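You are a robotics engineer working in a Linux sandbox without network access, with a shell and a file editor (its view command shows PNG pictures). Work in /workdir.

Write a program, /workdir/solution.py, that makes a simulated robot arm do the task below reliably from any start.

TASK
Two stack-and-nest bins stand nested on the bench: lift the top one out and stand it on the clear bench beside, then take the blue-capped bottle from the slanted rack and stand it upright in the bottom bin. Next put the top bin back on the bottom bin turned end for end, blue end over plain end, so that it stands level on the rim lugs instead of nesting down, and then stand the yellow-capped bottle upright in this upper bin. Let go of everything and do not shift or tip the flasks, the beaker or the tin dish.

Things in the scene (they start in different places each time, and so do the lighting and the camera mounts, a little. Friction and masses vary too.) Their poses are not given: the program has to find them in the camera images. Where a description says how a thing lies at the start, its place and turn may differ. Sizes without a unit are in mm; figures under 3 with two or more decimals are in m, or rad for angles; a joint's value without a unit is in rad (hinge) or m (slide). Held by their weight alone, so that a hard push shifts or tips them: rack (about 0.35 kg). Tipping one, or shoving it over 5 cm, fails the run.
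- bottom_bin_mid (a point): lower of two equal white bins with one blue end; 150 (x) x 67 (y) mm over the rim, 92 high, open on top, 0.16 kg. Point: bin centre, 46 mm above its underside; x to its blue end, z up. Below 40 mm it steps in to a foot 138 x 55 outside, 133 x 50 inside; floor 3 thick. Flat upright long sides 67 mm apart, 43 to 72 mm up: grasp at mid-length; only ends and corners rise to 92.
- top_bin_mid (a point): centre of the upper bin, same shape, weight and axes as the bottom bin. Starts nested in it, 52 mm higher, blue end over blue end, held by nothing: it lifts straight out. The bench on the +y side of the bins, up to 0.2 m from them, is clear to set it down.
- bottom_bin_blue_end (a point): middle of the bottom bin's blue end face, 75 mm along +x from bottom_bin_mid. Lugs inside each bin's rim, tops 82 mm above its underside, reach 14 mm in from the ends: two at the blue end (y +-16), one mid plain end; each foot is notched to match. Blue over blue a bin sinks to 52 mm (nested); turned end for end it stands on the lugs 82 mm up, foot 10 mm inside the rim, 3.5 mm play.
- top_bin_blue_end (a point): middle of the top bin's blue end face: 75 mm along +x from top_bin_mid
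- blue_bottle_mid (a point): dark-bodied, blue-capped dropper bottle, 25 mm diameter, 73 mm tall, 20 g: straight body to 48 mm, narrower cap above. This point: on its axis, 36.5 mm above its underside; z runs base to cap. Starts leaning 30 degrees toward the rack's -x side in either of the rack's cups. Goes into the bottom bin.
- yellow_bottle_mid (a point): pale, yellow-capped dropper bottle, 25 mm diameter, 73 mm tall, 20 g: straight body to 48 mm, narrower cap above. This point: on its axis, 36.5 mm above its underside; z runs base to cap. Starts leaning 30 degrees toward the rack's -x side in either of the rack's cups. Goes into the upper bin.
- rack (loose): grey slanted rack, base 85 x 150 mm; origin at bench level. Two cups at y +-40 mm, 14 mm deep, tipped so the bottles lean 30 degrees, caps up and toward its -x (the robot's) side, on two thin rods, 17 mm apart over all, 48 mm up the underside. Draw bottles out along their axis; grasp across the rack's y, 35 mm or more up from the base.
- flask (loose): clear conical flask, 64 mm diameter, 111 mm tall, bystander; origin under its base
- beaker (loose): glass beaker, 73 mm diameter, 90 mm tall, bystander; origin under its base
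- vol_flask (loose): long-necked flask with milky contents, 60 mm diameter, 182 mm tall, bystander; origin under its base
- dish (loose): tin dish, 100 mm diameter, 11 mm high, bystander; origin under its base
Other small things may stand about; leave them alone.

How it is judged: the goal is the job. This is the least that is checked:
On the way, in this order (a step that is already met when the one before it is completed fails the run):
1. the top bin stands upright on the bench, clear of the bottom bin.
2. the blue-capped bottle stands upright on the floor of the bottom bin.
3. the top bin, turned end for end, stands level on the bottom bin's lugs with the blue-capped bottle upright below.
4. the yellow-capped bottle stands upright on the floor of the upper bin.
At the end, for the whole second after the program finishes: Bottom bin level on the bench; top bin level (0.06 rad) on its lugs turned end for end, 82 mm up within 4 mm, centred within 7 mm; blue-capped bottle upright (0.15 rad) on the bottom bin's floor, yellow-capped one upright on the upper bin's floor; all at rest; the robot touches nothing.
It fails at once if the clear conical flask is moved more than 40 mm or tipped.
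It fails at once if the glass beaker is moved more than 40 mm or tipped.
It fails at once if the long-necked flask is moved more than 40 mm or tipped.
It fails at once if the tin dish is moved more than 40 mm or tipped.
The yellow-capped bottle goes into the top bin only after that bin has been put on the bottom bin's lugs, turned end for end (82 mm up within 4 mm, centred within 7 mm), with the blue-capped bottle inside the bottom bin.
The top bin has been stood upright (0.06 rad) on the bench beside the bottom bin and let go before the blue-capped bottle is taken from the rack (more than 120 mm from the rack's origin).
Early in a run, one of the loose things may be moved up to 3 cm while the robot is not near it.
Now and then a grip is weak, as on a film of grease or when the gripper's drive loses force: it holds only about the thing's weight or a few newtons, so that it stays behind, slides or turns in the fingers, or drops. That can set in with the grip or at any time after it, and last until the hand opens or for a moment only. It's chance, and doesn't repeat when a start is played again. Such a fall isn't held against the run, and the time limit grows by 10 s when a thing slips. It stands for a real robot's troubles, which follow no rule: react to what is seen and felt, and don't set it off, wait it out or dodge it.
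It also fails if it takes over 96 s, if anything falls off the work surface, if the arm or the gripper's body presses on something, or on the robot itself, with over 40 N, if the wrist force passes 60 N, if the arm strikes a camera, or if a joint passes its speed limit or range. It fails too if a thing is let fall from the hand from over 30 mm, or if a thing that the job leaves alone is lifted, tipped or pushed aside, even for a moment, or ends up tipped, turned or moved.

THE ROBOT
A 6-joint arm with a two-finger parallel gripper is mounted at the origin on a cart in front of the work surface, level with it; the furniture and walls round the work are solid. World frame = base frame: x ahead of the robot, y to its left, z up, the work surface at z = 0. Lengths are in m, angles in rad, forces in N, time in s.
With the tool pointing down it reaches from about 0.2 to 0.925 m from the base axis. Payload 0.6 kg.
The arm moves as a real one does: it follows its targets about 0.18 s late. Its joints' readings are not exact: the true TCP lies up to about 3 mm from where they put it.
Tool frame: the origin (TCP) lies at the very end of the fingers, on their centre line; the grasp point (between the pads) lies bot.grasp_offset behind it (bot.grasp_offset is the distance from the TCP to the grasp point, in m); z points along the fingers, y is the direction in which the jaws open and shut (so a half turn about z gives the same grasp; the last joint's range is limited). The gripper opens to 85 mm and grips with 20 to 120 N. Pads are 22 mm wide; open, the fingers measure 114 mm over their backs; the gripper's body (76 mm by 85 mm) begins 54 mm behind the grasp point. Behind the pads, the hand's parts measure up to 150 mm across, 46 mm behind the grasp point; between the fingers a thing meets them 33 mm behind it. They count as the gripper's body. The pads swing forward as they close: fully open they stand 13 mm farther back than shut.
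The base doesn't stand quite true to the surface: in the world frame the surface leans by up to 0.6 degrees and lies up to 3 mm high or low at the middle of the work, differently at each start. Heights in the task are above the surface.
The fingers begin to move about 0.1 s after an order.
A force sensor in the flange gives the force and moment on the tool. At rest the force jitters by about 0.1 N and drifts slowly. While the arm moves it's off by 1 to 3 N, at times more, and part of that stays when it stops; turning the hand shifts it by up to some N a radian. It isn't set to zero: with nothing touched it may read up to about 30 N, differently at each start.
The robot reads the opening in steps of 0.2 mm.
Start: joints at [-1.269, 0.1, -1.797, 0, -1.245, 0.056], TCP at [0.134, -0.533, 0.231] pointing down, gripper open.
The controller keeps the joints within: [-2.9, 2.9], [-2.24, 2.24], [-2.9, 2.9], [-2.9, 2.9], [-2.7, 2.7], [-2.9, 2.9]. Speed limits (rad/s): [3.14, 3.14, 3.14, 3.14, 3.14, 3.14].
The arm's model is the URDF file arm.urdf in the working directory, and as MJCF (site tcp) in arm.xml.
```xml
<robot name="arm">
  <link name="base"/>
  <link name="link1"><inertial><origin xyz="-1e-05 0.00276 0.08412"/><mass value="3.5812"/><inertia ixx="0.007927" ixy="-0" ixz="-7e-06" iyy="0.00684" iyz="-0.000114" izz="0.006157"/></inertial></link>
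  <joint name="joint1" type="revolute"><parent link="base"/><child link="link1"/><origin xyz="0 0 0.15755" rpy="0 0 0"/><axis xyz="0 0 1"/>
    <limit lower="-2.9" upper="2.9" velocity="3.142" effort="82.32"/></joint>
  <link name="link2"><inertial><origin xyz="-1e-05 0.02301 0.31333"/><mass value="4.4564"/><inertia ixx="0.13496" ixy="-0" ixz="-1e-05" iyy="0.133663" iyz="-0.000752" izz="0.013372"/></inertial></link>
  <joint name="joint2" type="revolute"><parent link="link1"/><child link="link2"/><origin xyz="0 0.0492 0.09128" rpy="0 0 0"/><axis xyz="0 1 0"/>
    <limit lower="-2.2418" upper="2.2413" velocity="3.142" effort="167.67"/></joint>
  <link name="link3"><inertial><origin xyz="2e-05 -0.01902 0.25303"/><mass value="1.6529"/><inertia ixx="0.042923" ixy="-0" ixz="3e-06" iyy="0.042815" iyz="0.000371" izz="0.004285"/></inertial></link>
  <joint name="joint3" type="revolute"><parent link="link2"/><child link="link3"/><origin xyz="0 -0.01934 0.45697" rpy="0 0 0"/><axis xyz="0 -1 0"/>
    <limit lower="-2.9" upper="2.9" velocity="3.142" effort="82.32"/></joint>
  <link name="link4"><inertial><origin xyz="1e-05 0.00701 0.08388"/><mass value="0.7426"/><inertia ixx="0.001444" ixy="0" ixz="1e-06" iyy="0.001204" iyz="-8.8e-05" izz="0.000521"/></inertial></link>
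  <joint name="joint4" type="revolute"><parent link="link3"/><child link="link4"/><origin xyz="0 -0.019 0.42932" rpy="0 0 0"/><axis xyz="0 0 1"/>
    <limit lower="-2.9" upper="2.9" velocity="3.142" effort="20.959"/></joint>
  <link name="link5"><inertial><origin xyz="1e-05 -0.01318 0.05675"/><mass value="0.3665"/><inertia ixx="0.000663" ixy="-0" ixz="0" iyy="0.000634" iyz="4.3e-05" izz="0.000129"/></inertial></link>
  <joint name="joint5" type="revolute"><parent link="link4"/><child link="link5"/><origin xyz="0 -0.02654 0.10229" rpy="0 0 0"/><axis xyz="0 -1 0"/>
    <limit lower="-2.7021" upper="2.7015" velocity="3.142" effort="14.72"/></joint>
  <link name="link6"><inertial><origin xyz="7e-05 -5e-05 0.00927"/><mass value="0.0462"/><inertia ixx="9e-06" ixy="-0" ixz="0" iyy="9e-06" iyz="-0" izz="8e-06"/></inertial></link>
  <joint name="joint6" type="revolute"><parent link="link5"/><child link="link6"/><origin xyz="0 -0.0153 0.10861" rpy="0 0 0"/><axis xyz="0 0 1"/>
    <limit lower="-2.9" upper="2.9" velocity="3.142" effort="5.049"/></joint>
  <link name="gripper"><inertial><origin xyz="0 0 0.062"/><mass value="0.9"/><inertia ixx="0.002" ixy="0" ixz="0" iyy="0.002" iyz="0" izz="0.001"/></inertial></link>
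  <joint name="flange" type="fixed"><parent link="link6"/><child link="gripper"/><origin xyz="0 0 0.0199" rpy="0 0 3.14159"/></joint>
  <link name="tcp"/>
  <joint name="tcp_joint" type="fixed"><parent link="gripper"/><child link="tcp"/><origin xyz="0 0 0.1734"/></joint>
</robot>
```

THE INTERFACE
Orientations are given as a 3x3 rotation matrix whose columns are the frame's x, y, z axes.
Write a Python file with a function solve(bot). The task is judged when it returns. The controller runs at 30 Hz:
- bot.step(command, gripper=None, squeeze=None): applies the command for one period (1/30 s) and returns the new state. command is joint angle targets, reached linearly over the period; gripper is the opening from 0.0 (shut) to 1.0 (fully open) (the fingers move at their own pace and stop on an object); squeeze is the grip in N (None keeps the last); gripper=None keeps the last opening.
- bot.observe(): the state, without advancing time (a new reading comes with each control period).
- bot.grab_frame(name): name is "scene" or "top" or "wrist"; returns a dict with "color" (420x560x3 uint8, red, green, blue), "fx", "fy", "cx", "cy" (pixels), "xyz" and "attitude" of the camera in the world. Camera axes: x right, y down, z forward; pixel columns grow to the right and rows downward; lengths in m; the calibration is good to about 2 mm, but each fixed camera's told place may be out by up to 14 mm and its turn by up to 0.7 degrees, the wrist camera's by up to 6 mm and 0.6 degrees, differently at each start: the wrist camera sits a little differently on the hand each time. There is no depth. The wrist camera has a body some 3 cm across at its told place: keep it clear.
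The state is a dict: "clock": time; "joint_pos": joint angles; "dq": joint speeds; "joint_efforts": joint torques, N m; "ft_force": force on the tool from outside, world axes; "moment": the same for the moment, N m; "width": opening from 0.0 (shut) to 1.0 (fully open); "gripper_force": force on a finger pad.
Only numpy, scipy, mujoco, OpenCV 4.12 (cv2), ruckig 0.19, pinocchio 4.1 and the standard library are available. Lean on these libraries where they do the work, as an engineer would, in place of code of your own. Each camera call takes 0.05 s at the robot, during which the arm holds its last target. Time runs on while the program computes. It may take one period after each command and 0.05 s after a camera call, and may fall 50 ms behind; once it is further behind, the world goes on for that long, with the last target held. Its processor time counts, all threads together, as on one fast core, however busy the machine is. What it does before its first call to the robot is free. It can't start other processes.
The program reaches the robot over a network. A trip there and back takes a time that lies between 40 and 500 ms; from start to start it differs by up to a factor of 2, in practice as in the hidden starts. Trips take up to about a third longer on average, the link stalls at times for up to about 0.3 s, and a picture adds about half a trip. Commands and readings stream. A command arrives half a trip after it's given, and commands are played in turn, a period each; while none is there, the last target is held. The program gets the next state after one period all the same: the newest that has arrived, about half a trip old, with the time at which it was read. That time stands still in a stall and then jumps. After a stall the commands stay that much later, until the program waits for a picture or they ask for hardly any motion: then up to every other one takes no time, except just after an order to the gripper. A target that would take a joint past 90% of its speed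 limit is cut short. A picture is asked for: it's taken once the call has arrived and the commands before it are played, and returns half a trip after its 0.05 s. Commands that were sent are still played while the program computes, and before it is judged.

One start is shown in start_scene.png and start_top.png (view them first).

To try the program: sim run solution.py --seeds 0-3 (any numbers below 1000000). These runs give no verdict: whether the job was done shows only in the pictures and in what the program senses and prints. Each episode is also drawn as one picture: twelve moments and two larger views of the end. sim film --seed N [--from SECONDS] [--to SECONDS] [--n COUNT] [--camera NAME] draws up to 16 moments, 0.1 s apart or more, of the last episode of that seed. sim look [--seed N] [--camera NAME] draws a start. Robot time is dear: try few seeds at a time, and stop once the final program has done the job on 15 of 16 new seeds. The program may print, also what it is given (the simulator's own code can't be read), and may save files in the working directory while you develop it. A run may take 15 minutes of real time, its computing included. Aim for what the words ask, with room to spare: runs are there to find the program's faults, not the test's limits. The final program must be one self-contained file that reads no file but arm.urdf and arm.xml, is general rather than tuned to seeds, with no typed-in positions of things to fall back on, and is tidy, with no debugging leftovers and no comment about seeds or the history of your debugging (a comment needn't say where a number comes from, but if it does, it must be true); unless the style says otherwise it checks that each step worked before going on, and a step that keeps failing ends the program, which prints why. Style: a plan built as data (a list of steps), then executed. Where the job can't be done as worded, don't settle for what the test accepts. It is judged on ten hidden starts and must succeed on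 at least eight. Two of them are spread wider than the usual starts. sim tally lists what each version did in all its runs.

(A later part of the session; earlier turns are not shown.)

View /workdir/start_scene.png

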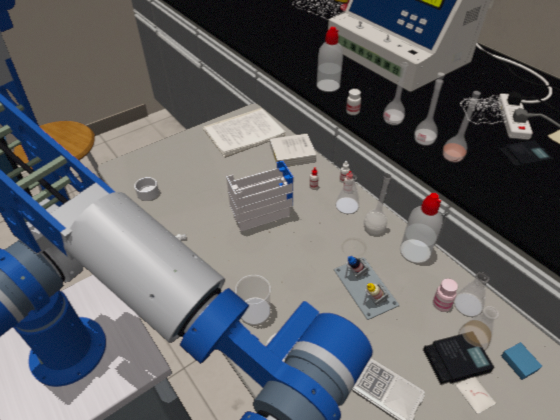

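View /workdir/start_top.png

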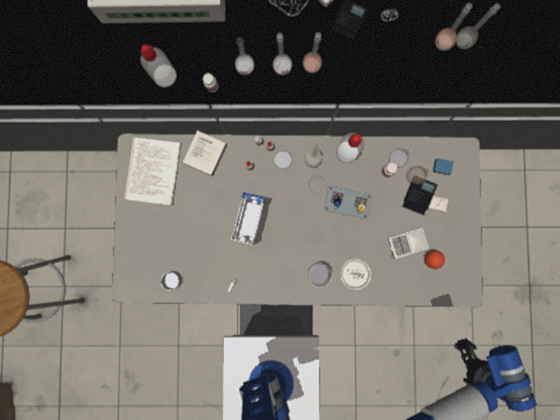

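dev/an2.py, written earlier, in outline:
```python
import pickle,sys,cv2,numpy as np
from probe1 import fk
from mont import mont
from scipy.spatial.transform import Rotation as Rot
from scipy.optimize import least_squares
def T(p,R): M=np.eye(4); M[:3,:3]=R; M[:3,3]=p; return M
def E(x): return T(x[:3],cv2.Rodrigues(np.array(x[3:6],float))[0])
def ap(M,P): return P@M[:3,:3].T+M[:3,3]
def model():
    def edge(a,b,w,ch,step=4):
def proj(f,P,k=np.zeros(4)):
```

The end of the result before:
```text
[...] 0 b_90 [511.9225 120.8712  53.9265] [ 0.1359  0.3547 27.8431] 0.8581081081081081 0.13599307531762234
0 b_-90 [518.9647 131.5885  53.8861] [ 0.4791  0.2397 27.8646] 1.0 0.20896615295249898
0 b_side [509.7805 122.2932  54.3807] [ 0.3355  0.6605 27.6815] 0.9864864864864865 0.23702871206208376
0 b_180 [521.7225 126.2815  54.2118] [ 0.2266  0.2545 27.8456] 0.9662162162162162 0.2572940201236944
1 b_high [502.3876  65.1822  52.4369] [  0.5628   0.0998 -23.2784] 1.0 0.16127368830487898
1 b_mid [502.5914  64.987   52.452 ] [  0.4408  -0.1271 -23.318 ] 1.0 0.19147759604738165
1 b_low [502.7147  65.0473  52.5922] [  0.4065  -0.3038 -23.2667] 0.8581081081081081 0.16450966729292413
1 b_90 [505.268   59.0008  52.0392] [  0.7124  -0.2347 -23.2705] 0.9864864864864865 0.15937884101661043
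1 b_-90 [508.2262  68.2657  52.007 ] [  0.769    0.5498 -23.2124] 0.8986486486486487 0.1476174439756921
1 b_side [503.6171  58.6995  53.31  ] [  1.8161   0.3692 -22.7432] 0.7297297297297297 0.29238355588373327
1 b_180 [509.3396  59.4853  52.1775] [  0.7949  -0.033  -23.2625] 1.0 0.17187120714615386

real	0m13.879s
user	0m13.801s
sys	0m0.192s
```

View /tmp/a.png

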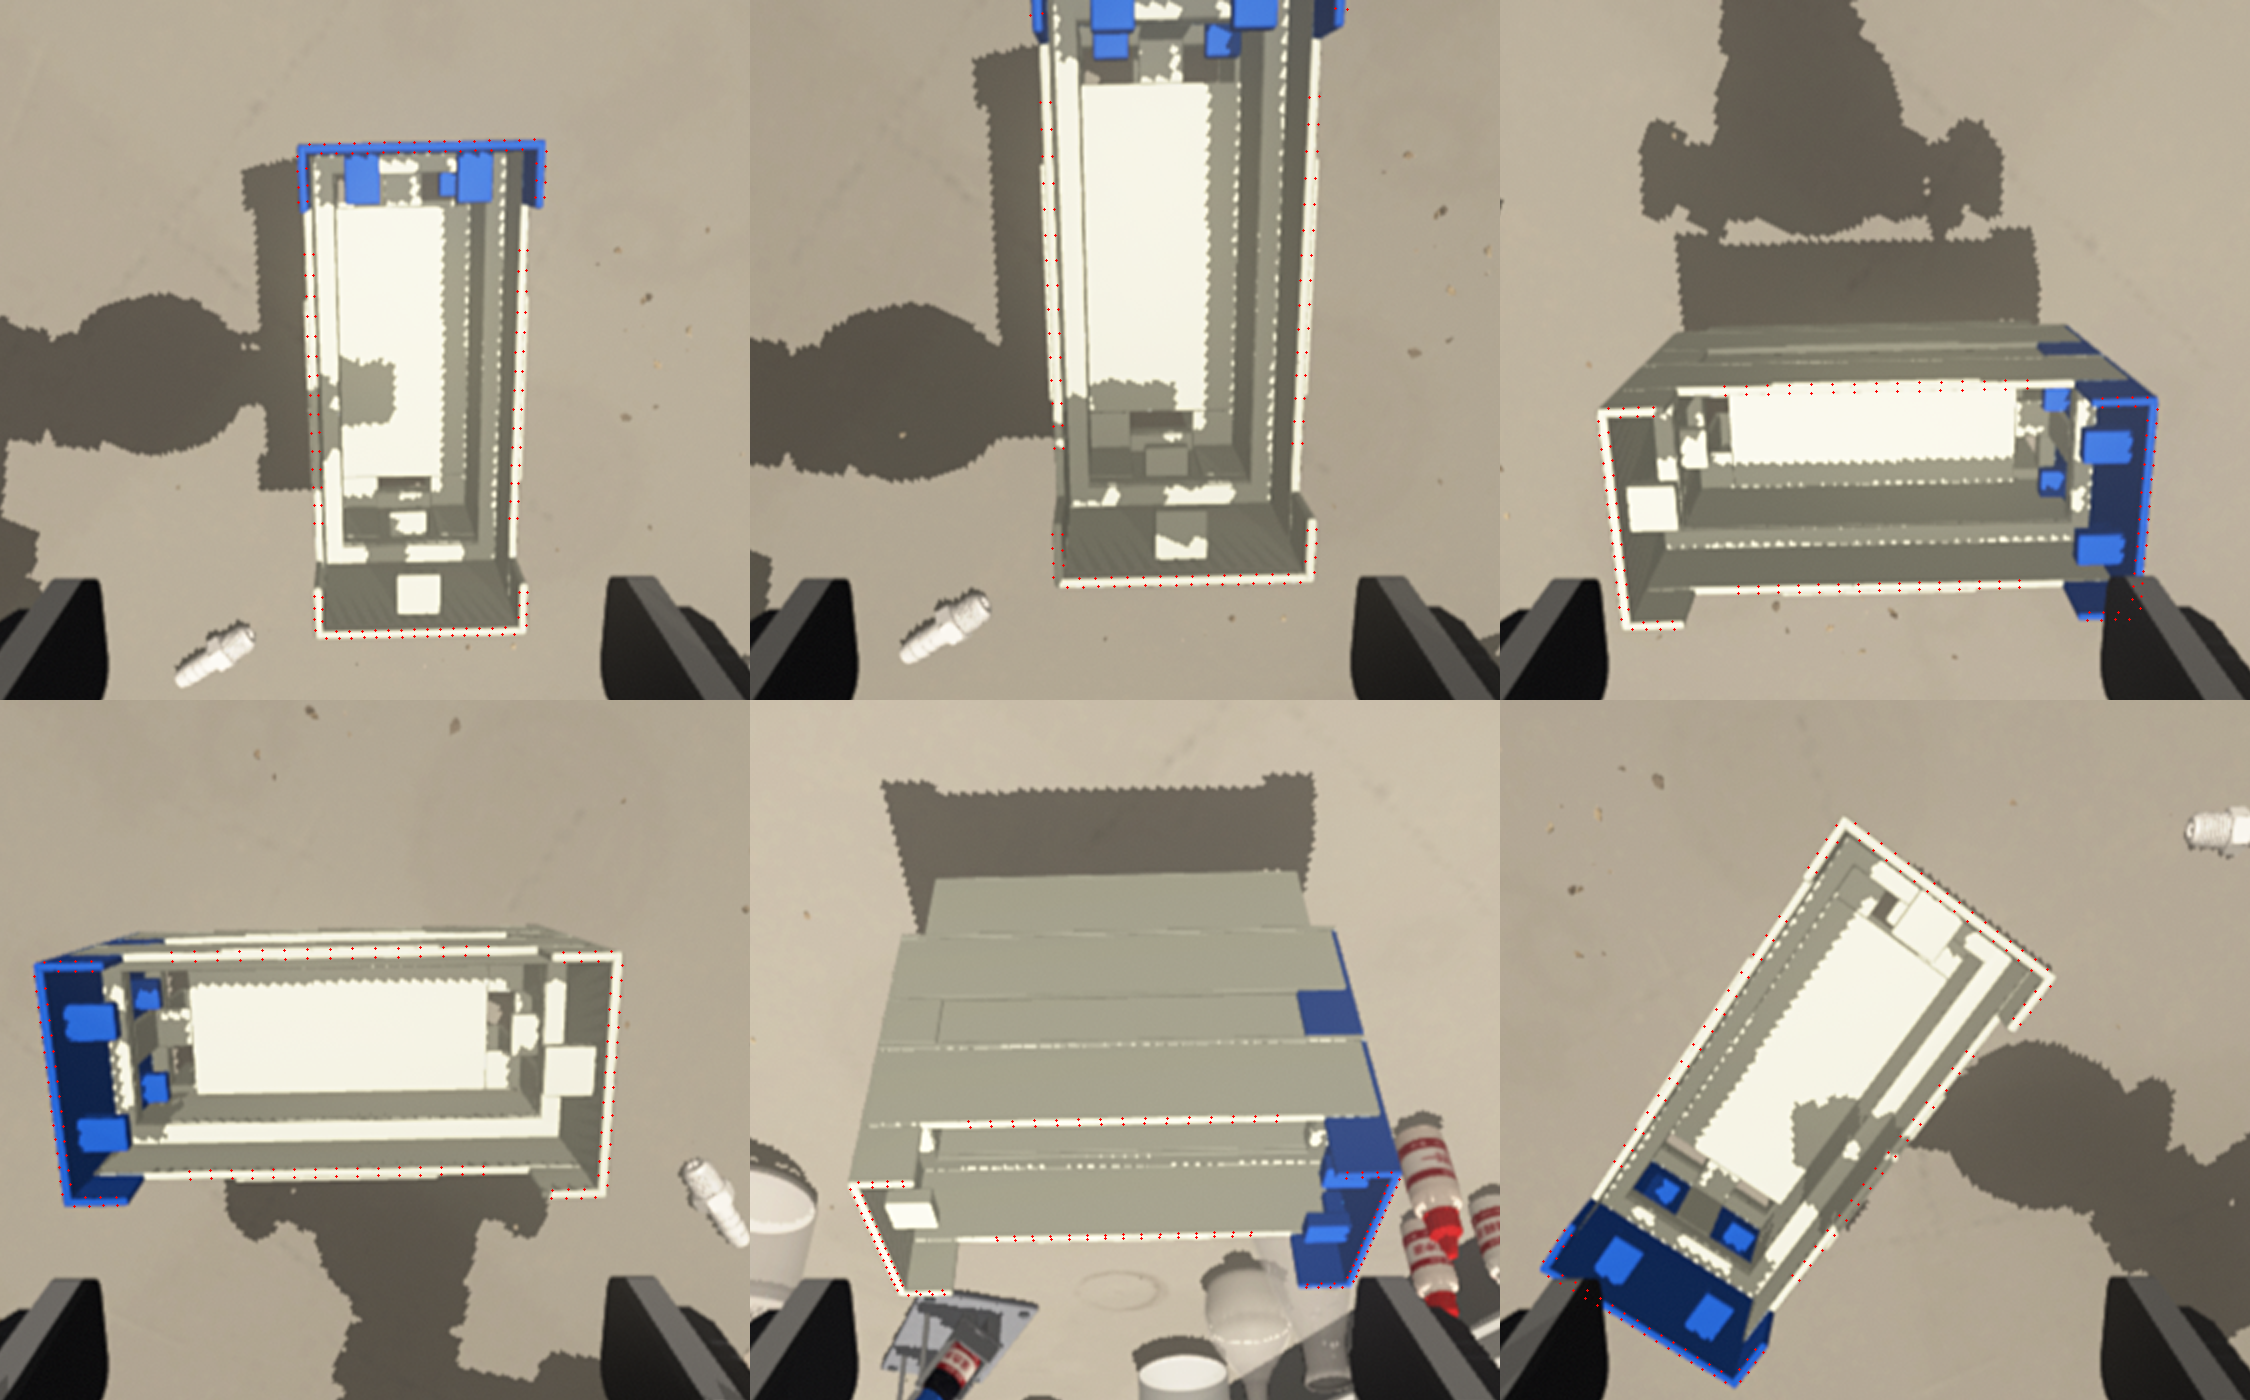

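```bash
cd /workdir; cat > dev/an3.py <<'E'
import sys; sys.path.append('dev')
from an2 import *
data=pickle.load(open('/tmp/ba.pkl','rb')); M=model()
for useK in (0,1):
    def res(x):
        out=[]; k=x[:4]*useK
        for j,(X,B,D) in enumerate(data):
            y=x[4+12*j:16+12*j]
            for f,H,q,n,ok in D: out.append((((proj(f,ap(np.linalg.inv(H@X@E(y[:6]))@B@E(y[6:]),M[:,:3]),k)-q)*n).sum(1))[ok])
            out.append(y[:3]/.004*.3)
        return np.concatenate(out+[x[:4]])
    s=least_squares(res,np.zeros(28),loss='cauchy',f_scale=.5,x_scale='jac')
    print('K',s.x[:4],np.median(np.abs(s.fun)),s.fun.std())
    Xs=[]
    for j,(X,B,D) in enumerate(data):
        y=s.x[4+12*j:16+12*j]; Xs.append(X@E(y[:6])); BB=B@E(y[6:]); print(y[:3]*1000,np.degrees(y[3:6]),BB[:3,3]*1000,Rot.from_matrix(BB[:3,:3]).as_euler('xyz',degrees=True))
    pickle.dump((Xs,s.x[:4]*useK),open(f'/tmp/X{useK}.pkl','wb'))
Xs,k=pickle.load(open('/tmp/X1.pkl','rb')); ims=[]
for j in (0,1):
    log=pickle.load(open(f'data/p1_{j}.pkl','rb'))[0]
    for i,w,z in((6,42.7,-13),(15,0,0)):
        f=log[i]; im=cv2.resize((255*(f['color']/255.)**0.6).astype(np.uint8),None,fx=4,fy=4,interpolation=cv2.INTER_CUBIC)
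        for sy in(1,-1):
            for a,b in[((11,w,z),(-11,w,z)),((11,w,z),(11,w+8,z)),((11,w,z),(11,w,z-37.5)),((-11,w,z),(-11,w,z-37.5)),((11,w+8,z),(11,w+8,z-37.5))]:
                u=proj(f,ap(np.linalg.inv(Xs[j]),np.array([a,b])*[1,sy,1]/1e3),k)*4+1.5
                cv2.line(im,tuple(u[0].round().astype(int)),tuple(u[1].round().astype(int)),(255,0,0),1)
        ims.append(im[1040:1640,280:2040])
mont(ims[:3],1)
E
time python3 dev/an3.py
```

View /tmp/a.png

```text
K [0. 0. 0. 0.] 0.22274593357646633 0.6584527118780013
[ 4.8109 -3.8529  2.7906] [0.0132 0.1773 0.588 ] [515.2606 126.0076  50.1894] [ 0.2681  0.3156 27.2966]
[ 0.2827 -5.0689 -0.6262] [-0.0617 -0.1001  0.1291] [506.6825  63.7623  51.352 ] [  0.7992   0.1819 -23.4673]
K [-0.0316  0.0003 -0.0111  0.007 ] 0.20477721151422884 0.6398420358071444
[ 4.7521 -3.8864  3.5653] [-0.0782  0.0506  0.5922] [515.3544 126.046   50.11  ] [ 0.268   0.2776 27.285 ]
[ 0.2517 -4.3599 -2.1119] [-0.147  -0.2425  0.0769] [506.8134  63.7587  53.6211] [  0.838    0.1078 -23.4187]

real	0m2.366s
user	0m7.189s
sys	0m0.157s
```

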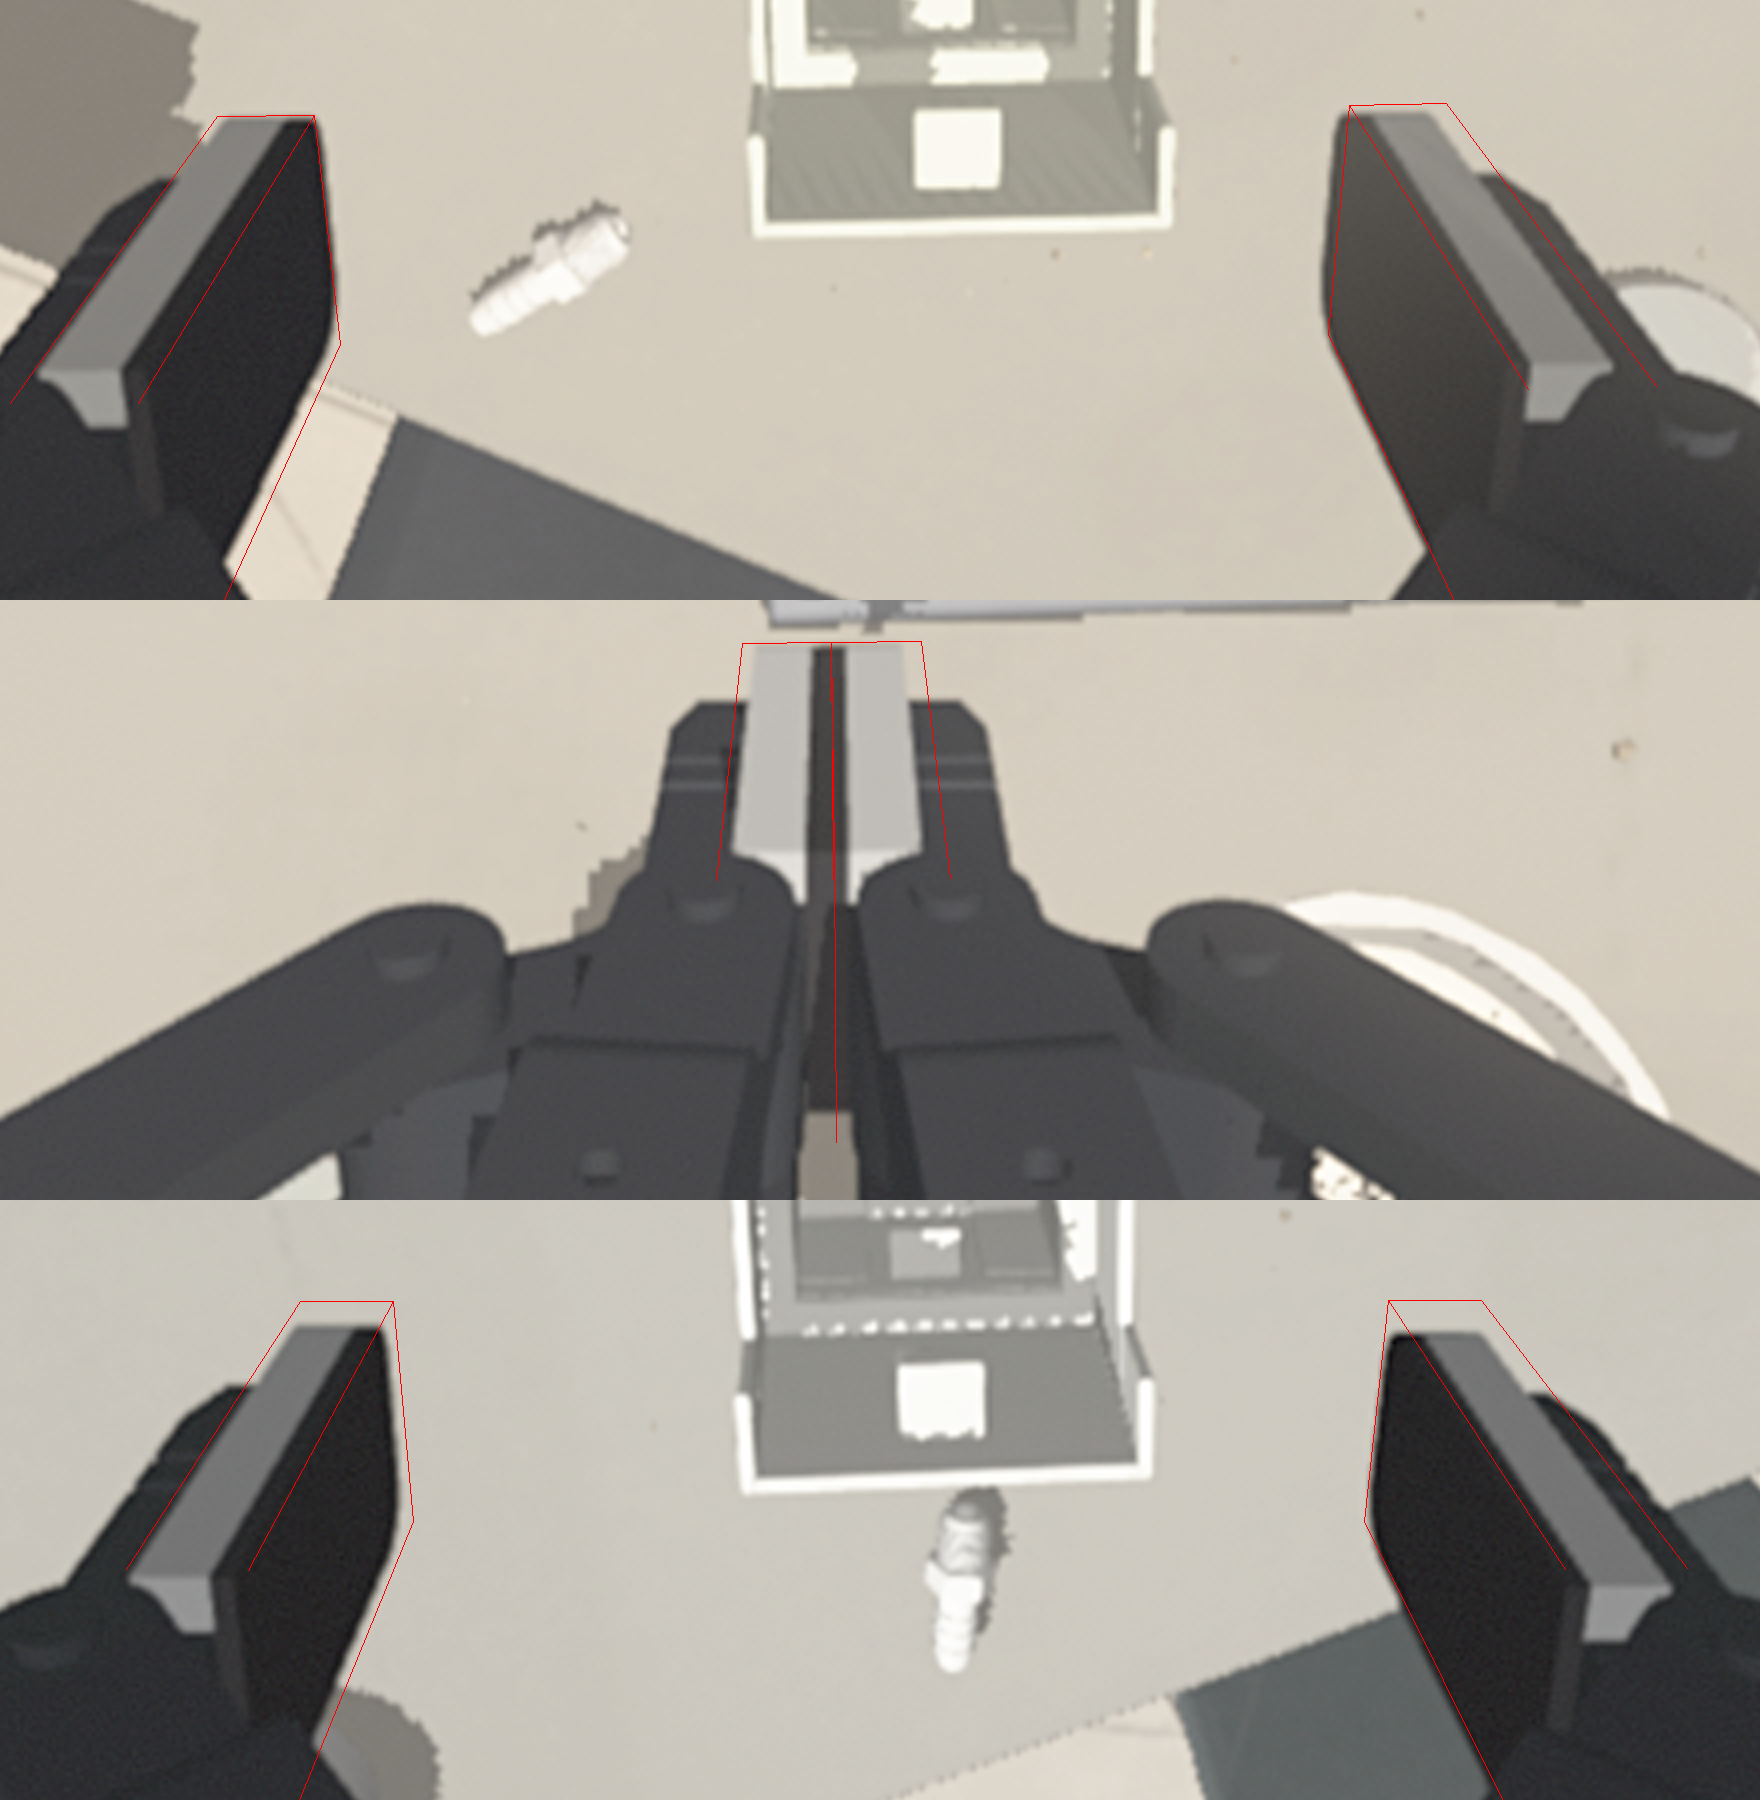

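```bash
cd /workdir; export OMP_NUM_THREADS=1; cat > dev/an4.py <<'E'
import sys; sys.path.append('dev')
from an2 import *
data=pickle.load(open('/tmp/ba.pkl','rb')); M=model()
def pads(p,shut=False):
    yi,yg,yo,zt,xn,xf,sl,zs,ys=p; rows=[]
    if shut: dy=ys-yi; zt=zs; sl=0
    else: dy=0
    def edge(a,b,w,n):
        a,b=np.array(a,float),np.array(b,float)
        for s in np.linspace(0,1,n):
            P=a+(b-a)*s; P[1]+=dy+sl*(zt-P[2])
            for sy in(1,-1): rows.append(np.r_[P*[1,sy,1]/1e3,(b-a)*[1,sy,1]/np.linalg.norm(b-a),np.array(w)*[1,sy,1],0])
    if not shut:
        edge((8,yi,zt),(-5,yi,zt),(0,0,1),8); edge((xf,yi,zt-6),(xf,yi,zt-22),(-1,0,0),8)
    edge((xn,yi+.8,zt),(xn,yo-1,zt),(0,0,1),6)
    edge((xn,yg,zt-3),(xn,yg,zt-32),(0,1,0),12); edge((xn,yo,zt-17),(xn,yo,zt-32),(0,-1,0),8)
    return np.array(rows)
p0=np.array([42.7,44.3,49.3,-13,11,-11,0,0,0]); F=[]
for j,(X,B,D) in enumerate(data):
    log=pickle.load(open(f'data/p1_{j}.pkl','rb'))[0]; G=[]
    Xj=pickle.load(open('/tmp/X1.pkl','rb'))[0][j]
    for i in (6,3,9,2,15):
        f=log[i]; P=pads(p0,i==15)
        for r in ((10,6,3,2) if i==6 else (3,2)):
            q,n,ok=measure(f,P,np.linalg.inv(Xj),r)
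            if i==6:
                s=least_squares(lambda x:np.r_[((proj(f,ap(np.linalg.inv(Xj@E(x)),P[:,:3]))-q)*n).sum(1)*ok,x[3:]*100],np.zeros(6),loss='cauchy',f_scale=r/3,x_scale='jac'); Xj=Xj@E(s.x)
        G.append((f,i==15,q,n,ok))
    F.append(G)
for useK in ([0,0,0,0],[1,0,0,0],[1,1,1,1]):
    def res(x,parts=False):
        out=[]; k=x[:4]*useK; p=p0+x[28:]; fo=[]
        for j,(X,B,D) in enumerate(data):
            y=x[4+12*j:16+12*j]
            for f,H,q,n,ok in D:
                if j==1 and f['tag']=='b_side': continue
                out.append((((proj(f,ap(np.linalg.inv(H@X@E(y[:6]))@B@E(y[6:]),M[:,:3]),k)-q)*n).sum(1))[ok])
            for f,sh,q,n,ok in F[j]:
                fo.append((((proj(f,ap(np.linalg.inv(X@E(y[:6])),pads(p,sh)[:,:3]),k)-q)*n).sum(1))[ok])
            out.append(y[:3]/.004*.3)
        if parts: return fo
        return np.concatenate(out+fo+[x[:4],x[28:]*[3,1,1,1,5,3,10,3,1]])
    s=least_squares(res,np.zeros(37),loss='cauchy',f_scale=.5,x_scale='jac',max_nfev=25)
    print('K',s.x[:4],np.median(np.abs(s.fun)),s.cost,'pads',p0+s.x[28:],[round(np.median(np.abs(a)),2) for a in res(s.x,True)])
    Xs=[]
    for j,(X,B,D) in enumerate(data):
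        y=s.x[4+12*j:16+12*j]; Xs.append(X@E(y[:6])); BB=B@E(y[6:]); print(y[:3]*1000,np.degrees(y[3:6]),BB[:3,3]*1000,Rot.from_matrix(BB[:3,:3]).as_euler('xyz',degrees=True))
    pickle.dump((Xs,s.x[:4]*useK),open(f'/tmp/Y{sum(useK)}.pkl','wb'))
E
time python3 dev/an4.py
```

```text
K [0. 0. 0. 0.] 0.16842477219890858 105.83475360414224 pads [ 42.2417  44.8023  49.9691 -12.7932  10.2156  -9.8222   0.0015   0.3724  -0.9919] [np.float64(0.09), np.float64(0.08), np.float64(0.05), np.float64(0.05), np.float64(0.08), np.float64(0.09), np.float64(0.06), np.float64(0.06), np.float64(0.07), np.float64(0.07)]
[ 5.1783 -3.4875  2.5763] [0.0739 0.1027 0.244 ] [515.2206 126.0969  50.4329] [ 0.2688  0.3916 27.635 ]
[ 0.5456 -5.448   0.6212] [-0.0615 -0.1565 -0.3267] [506.8179  63.6174  50.02  ] [  0.7083   0.1153 -23.0125]
K [-0.0195 -0.     -0.     -0.    ] 0.1690555521263504 103.76547398624585 pads [ 42.126   44.6703  49.8367 -12.9495  10.4059  -9.5563   0.0034   0.445   -0.9907] [np.float64(0.09), np.float64(0.08), np.float64(0.07), np.float64(0.06), np.float64(0.09), np.float64(0.08), np.float64(0.06), np.float64(0.06), np.float64(0.07), np.float64(0.09)]
[ 5.1677 -3.5882  3.1369] [0.057  0.1086 0.2466] [515.2561 126.1216  50.3641] [ 0.2764  0.3793 27.6263]
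[ 0.5577 -5.5527  1.2229] [-0.0808 -0.1612 -0.3237] [506.8524  63.6469  49.9248] [  0.74     0.1094 -23.0211]
K [-0.0245 -0.0005 -0.0149  0.0036] 0.16049896982302506 101.54566424097904 pads [ 41.8949  44.4136  49.5539 -13.4125  10.7788  -9.0753   0.0036   0.0474  -0.976 ] [np.float64(0.09), np.float64(0.07), np.float64(0.08), np.float64(0.08), np.float64(0.11), np.float64(0.07), np.float64(0.06), np.float64(0.06), np.float64(0.07), np.float64(0.05)]
[ 5.1431 -3.6588  3.6433] [ 0.0175 -0.0788  0.2372] [515.2954 126.2119  50.0672] [ 0.3315  0.3398 27.6334]
[ 0.6076 -5.5872  1.6472] [-0.1208 -0.3648 -0.318 ] [506.851   63.6292  49.669 ] [  0.7358   0.0972 -23.0262]

real	0m34.022s
user	0m33.248s
sys	0m0.189s
```

```bash
cd /workdir; export OMP_NUM_THREADS=1; cat > dev/an5.py <<'E'
import sys; sys.path.append('dev')
from an2 import *
Xs,k=pickle.load(open('/tmp/Y0.pkl','rb'))
def masks(im):
    r,g,b=np.moveaxis(im.astype(np.float32),2,0)
    return [(b-r>0.45*b)&(b-g>0.25*b)&(b>45),(g-b>0.5*g)&(g>0.62*r)&(g<1.1*r)&(g>60)]
a=np.linspace(0,2*np.pi,32,endpoint=False); DIR=np.c_[np.cos(a),np.sin(a)]
def rings(pr): return np.concatenate([np.c_[r*DIR,np.full(32,h)] for h,r in pr])/1e3
obs=[];B0=[]
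for j,(c,ry) in enumerate([([(0.5462,-0.2183),(0.5493,-0.2983)],0.04),([(0.5054,-0.295),(0.5301,-0.2205)],-0.32)]):
    log=pickle.load(open(f'data/p1_{j}.pkl','rb'))[0]; p,R=fk(log[2]['state']['joint_pos']); X=np.linalg.inv(T(p,R))@T(log[2]['xyz'],log[2]['attitude'])
    for col in (0,1):
        B0.append(E([*c[col],0.07,0,0,ry])@E([0,0,0,0,-np.pi/6,0])@E([0,0,-.06,0,0,0]))
        for i in (12,13,14,16):
            f=log[i]; C=np.linalg.inv(T(f['xyz'],f['attitude'])@np.linalg.inv(X)@Xs[j])
            n,l,s,cc=cv2.connectedComponentsWithStats(masks(f['color'])[col].astype(np.uint8)); u=proj(f,ap(C@B0[-1],np.array([[0,0,.06]])))[0]
            b=min([b for b in range(1,n) if s[b,4]>100],key=lambda b:np.linalg.norm(cc[b]-u)); pts=np.argwhere(l==b)[:,::-1]
            obs.append((len(B0)-1,f,C,(pts@DIR.T).max(0)+.3))
pr=lambda x:[(53+x[0],7.8+x[1]),(62+x[2],7.8+x[3]),(71.5,2.2+x[4]),(73,1)]
def res(x):
    return np.concatenate([(proj(f,ap(C@B0[b]@E(np.r_[x[5+5*b:10+5*b],0]),rings(pr(x))))@DIR.T).max(0)-sup for b,f,C,sup in obs])
s=least_squares(res,np.zeros(25),loss='soft_l1',x_scale='jac'); print(pr(s.x),s.fun.std()); ims=[]
Bs=[B0[b]@E(np.r_[s.x[5+5*b:10+5*b],0]) for b in range(4)]
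for B in Bs: print(B[:3,3],ap(B,np.array([[0,0,.06]])),np.degrees(np.arccos(B[2,2])),np.degrees(np.arctan2(-B[1,2],-B[0,2])))
for b,f,C,sup in obs:
    u=proj(f,ap(C@Bs[b],np.array([[0,0,.04]])))[0].astype(int); o=np.maximum(u-55,0)
    im=cv2.resize(f['color'][o[1]:o[1]+110,o[0]:o[0]+110],None,fx=4,fy=4,interpolation=cv2.INTER_CUBIC)
    for v in (proj(f,ap(C@Bs[b],rings(pr(s.x)+[(0,12.5),(48,12.5)])))-o)*4+1.5: cv2.circle(im,tuple(v.round().astype(int)),1,(0,255,0),-1)
    ims.append(im)
mont(ims,4)
E
time python3 dev/an5.py
```

View /tmp/a.png

```text
[(np.float64(48.73636346927053), np.float64(8.956950358085471)), (np.float64(57.66756665593821), np.float64(8.144796989914973)), (71.5, np.float64(2.090963661703885)), (73, 1)] 1.138173277354085
[ 0.5842 -0.238   0.0224] [[ 0.5534 -0.2404  0.0738]] 30.96126990908306 4.578889469438092
[ 0.5883 -0.3192  0.0213] [[ 0.559  -0.3202  0.0737]] 29.189269794252994 1.878879087057369
[ 0.5205 -0.3097  0.0189] [[ 0.4913 -0.299   0.0702]] 31.188058435182917 -20.22092595485601
[ 0.5468 -0.2331  0.019 ] [[ 0.5193 -0.2241  0.0716]] 28.881203101997013 -18.194324012218864

real	0m1.659s
user	0m1.444s
sys	0m0.141s
```

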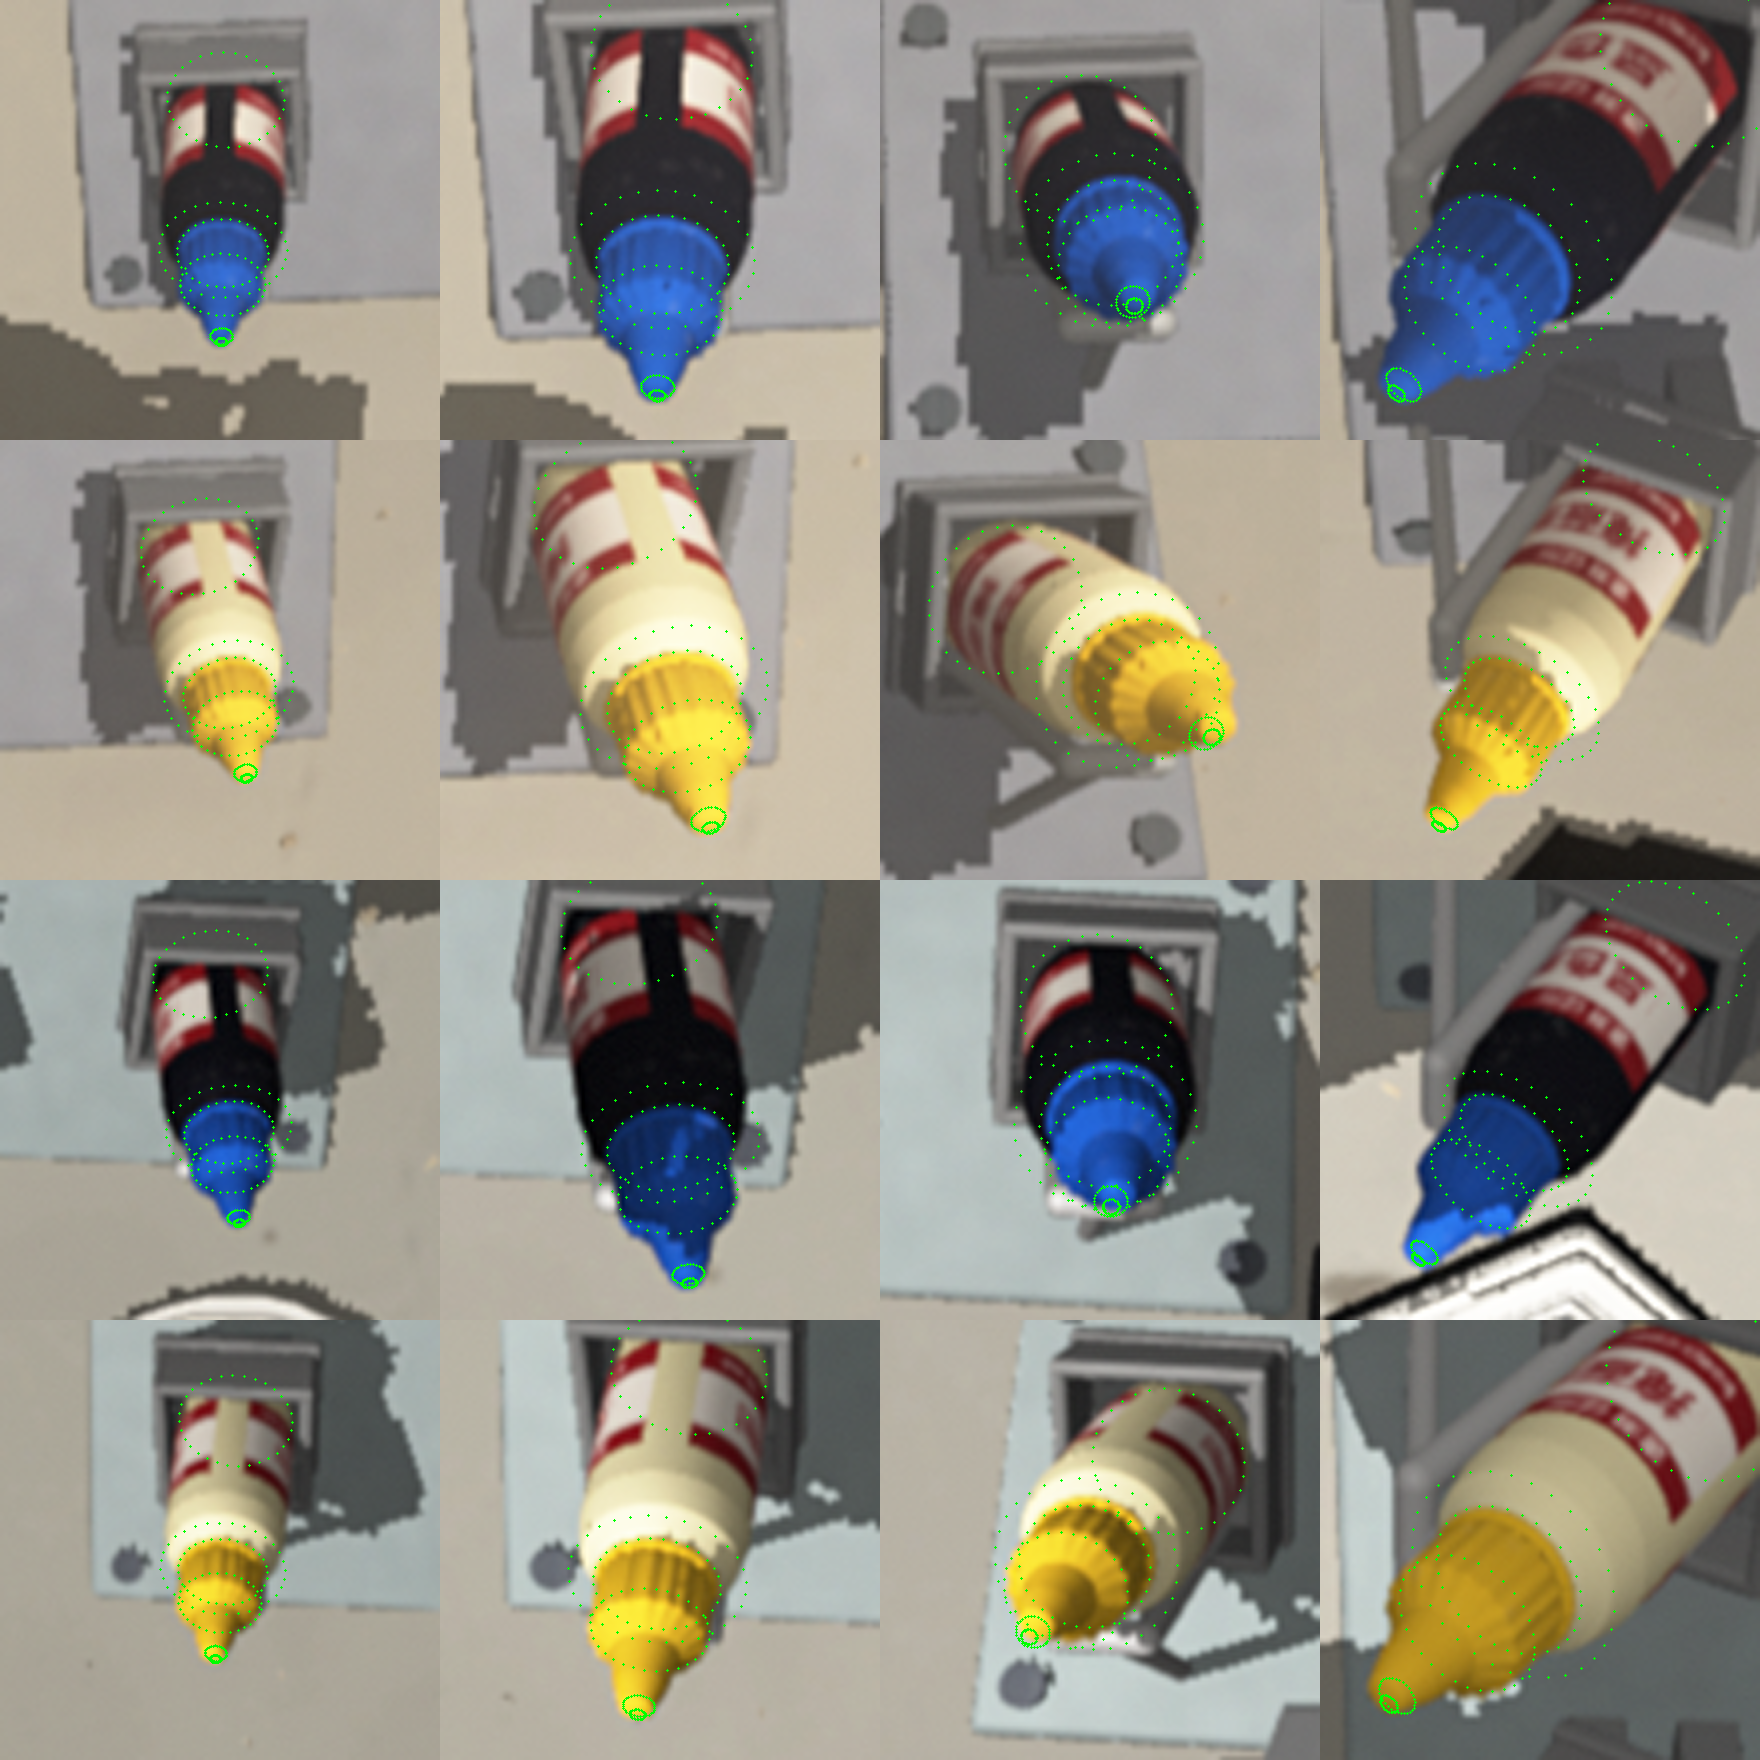

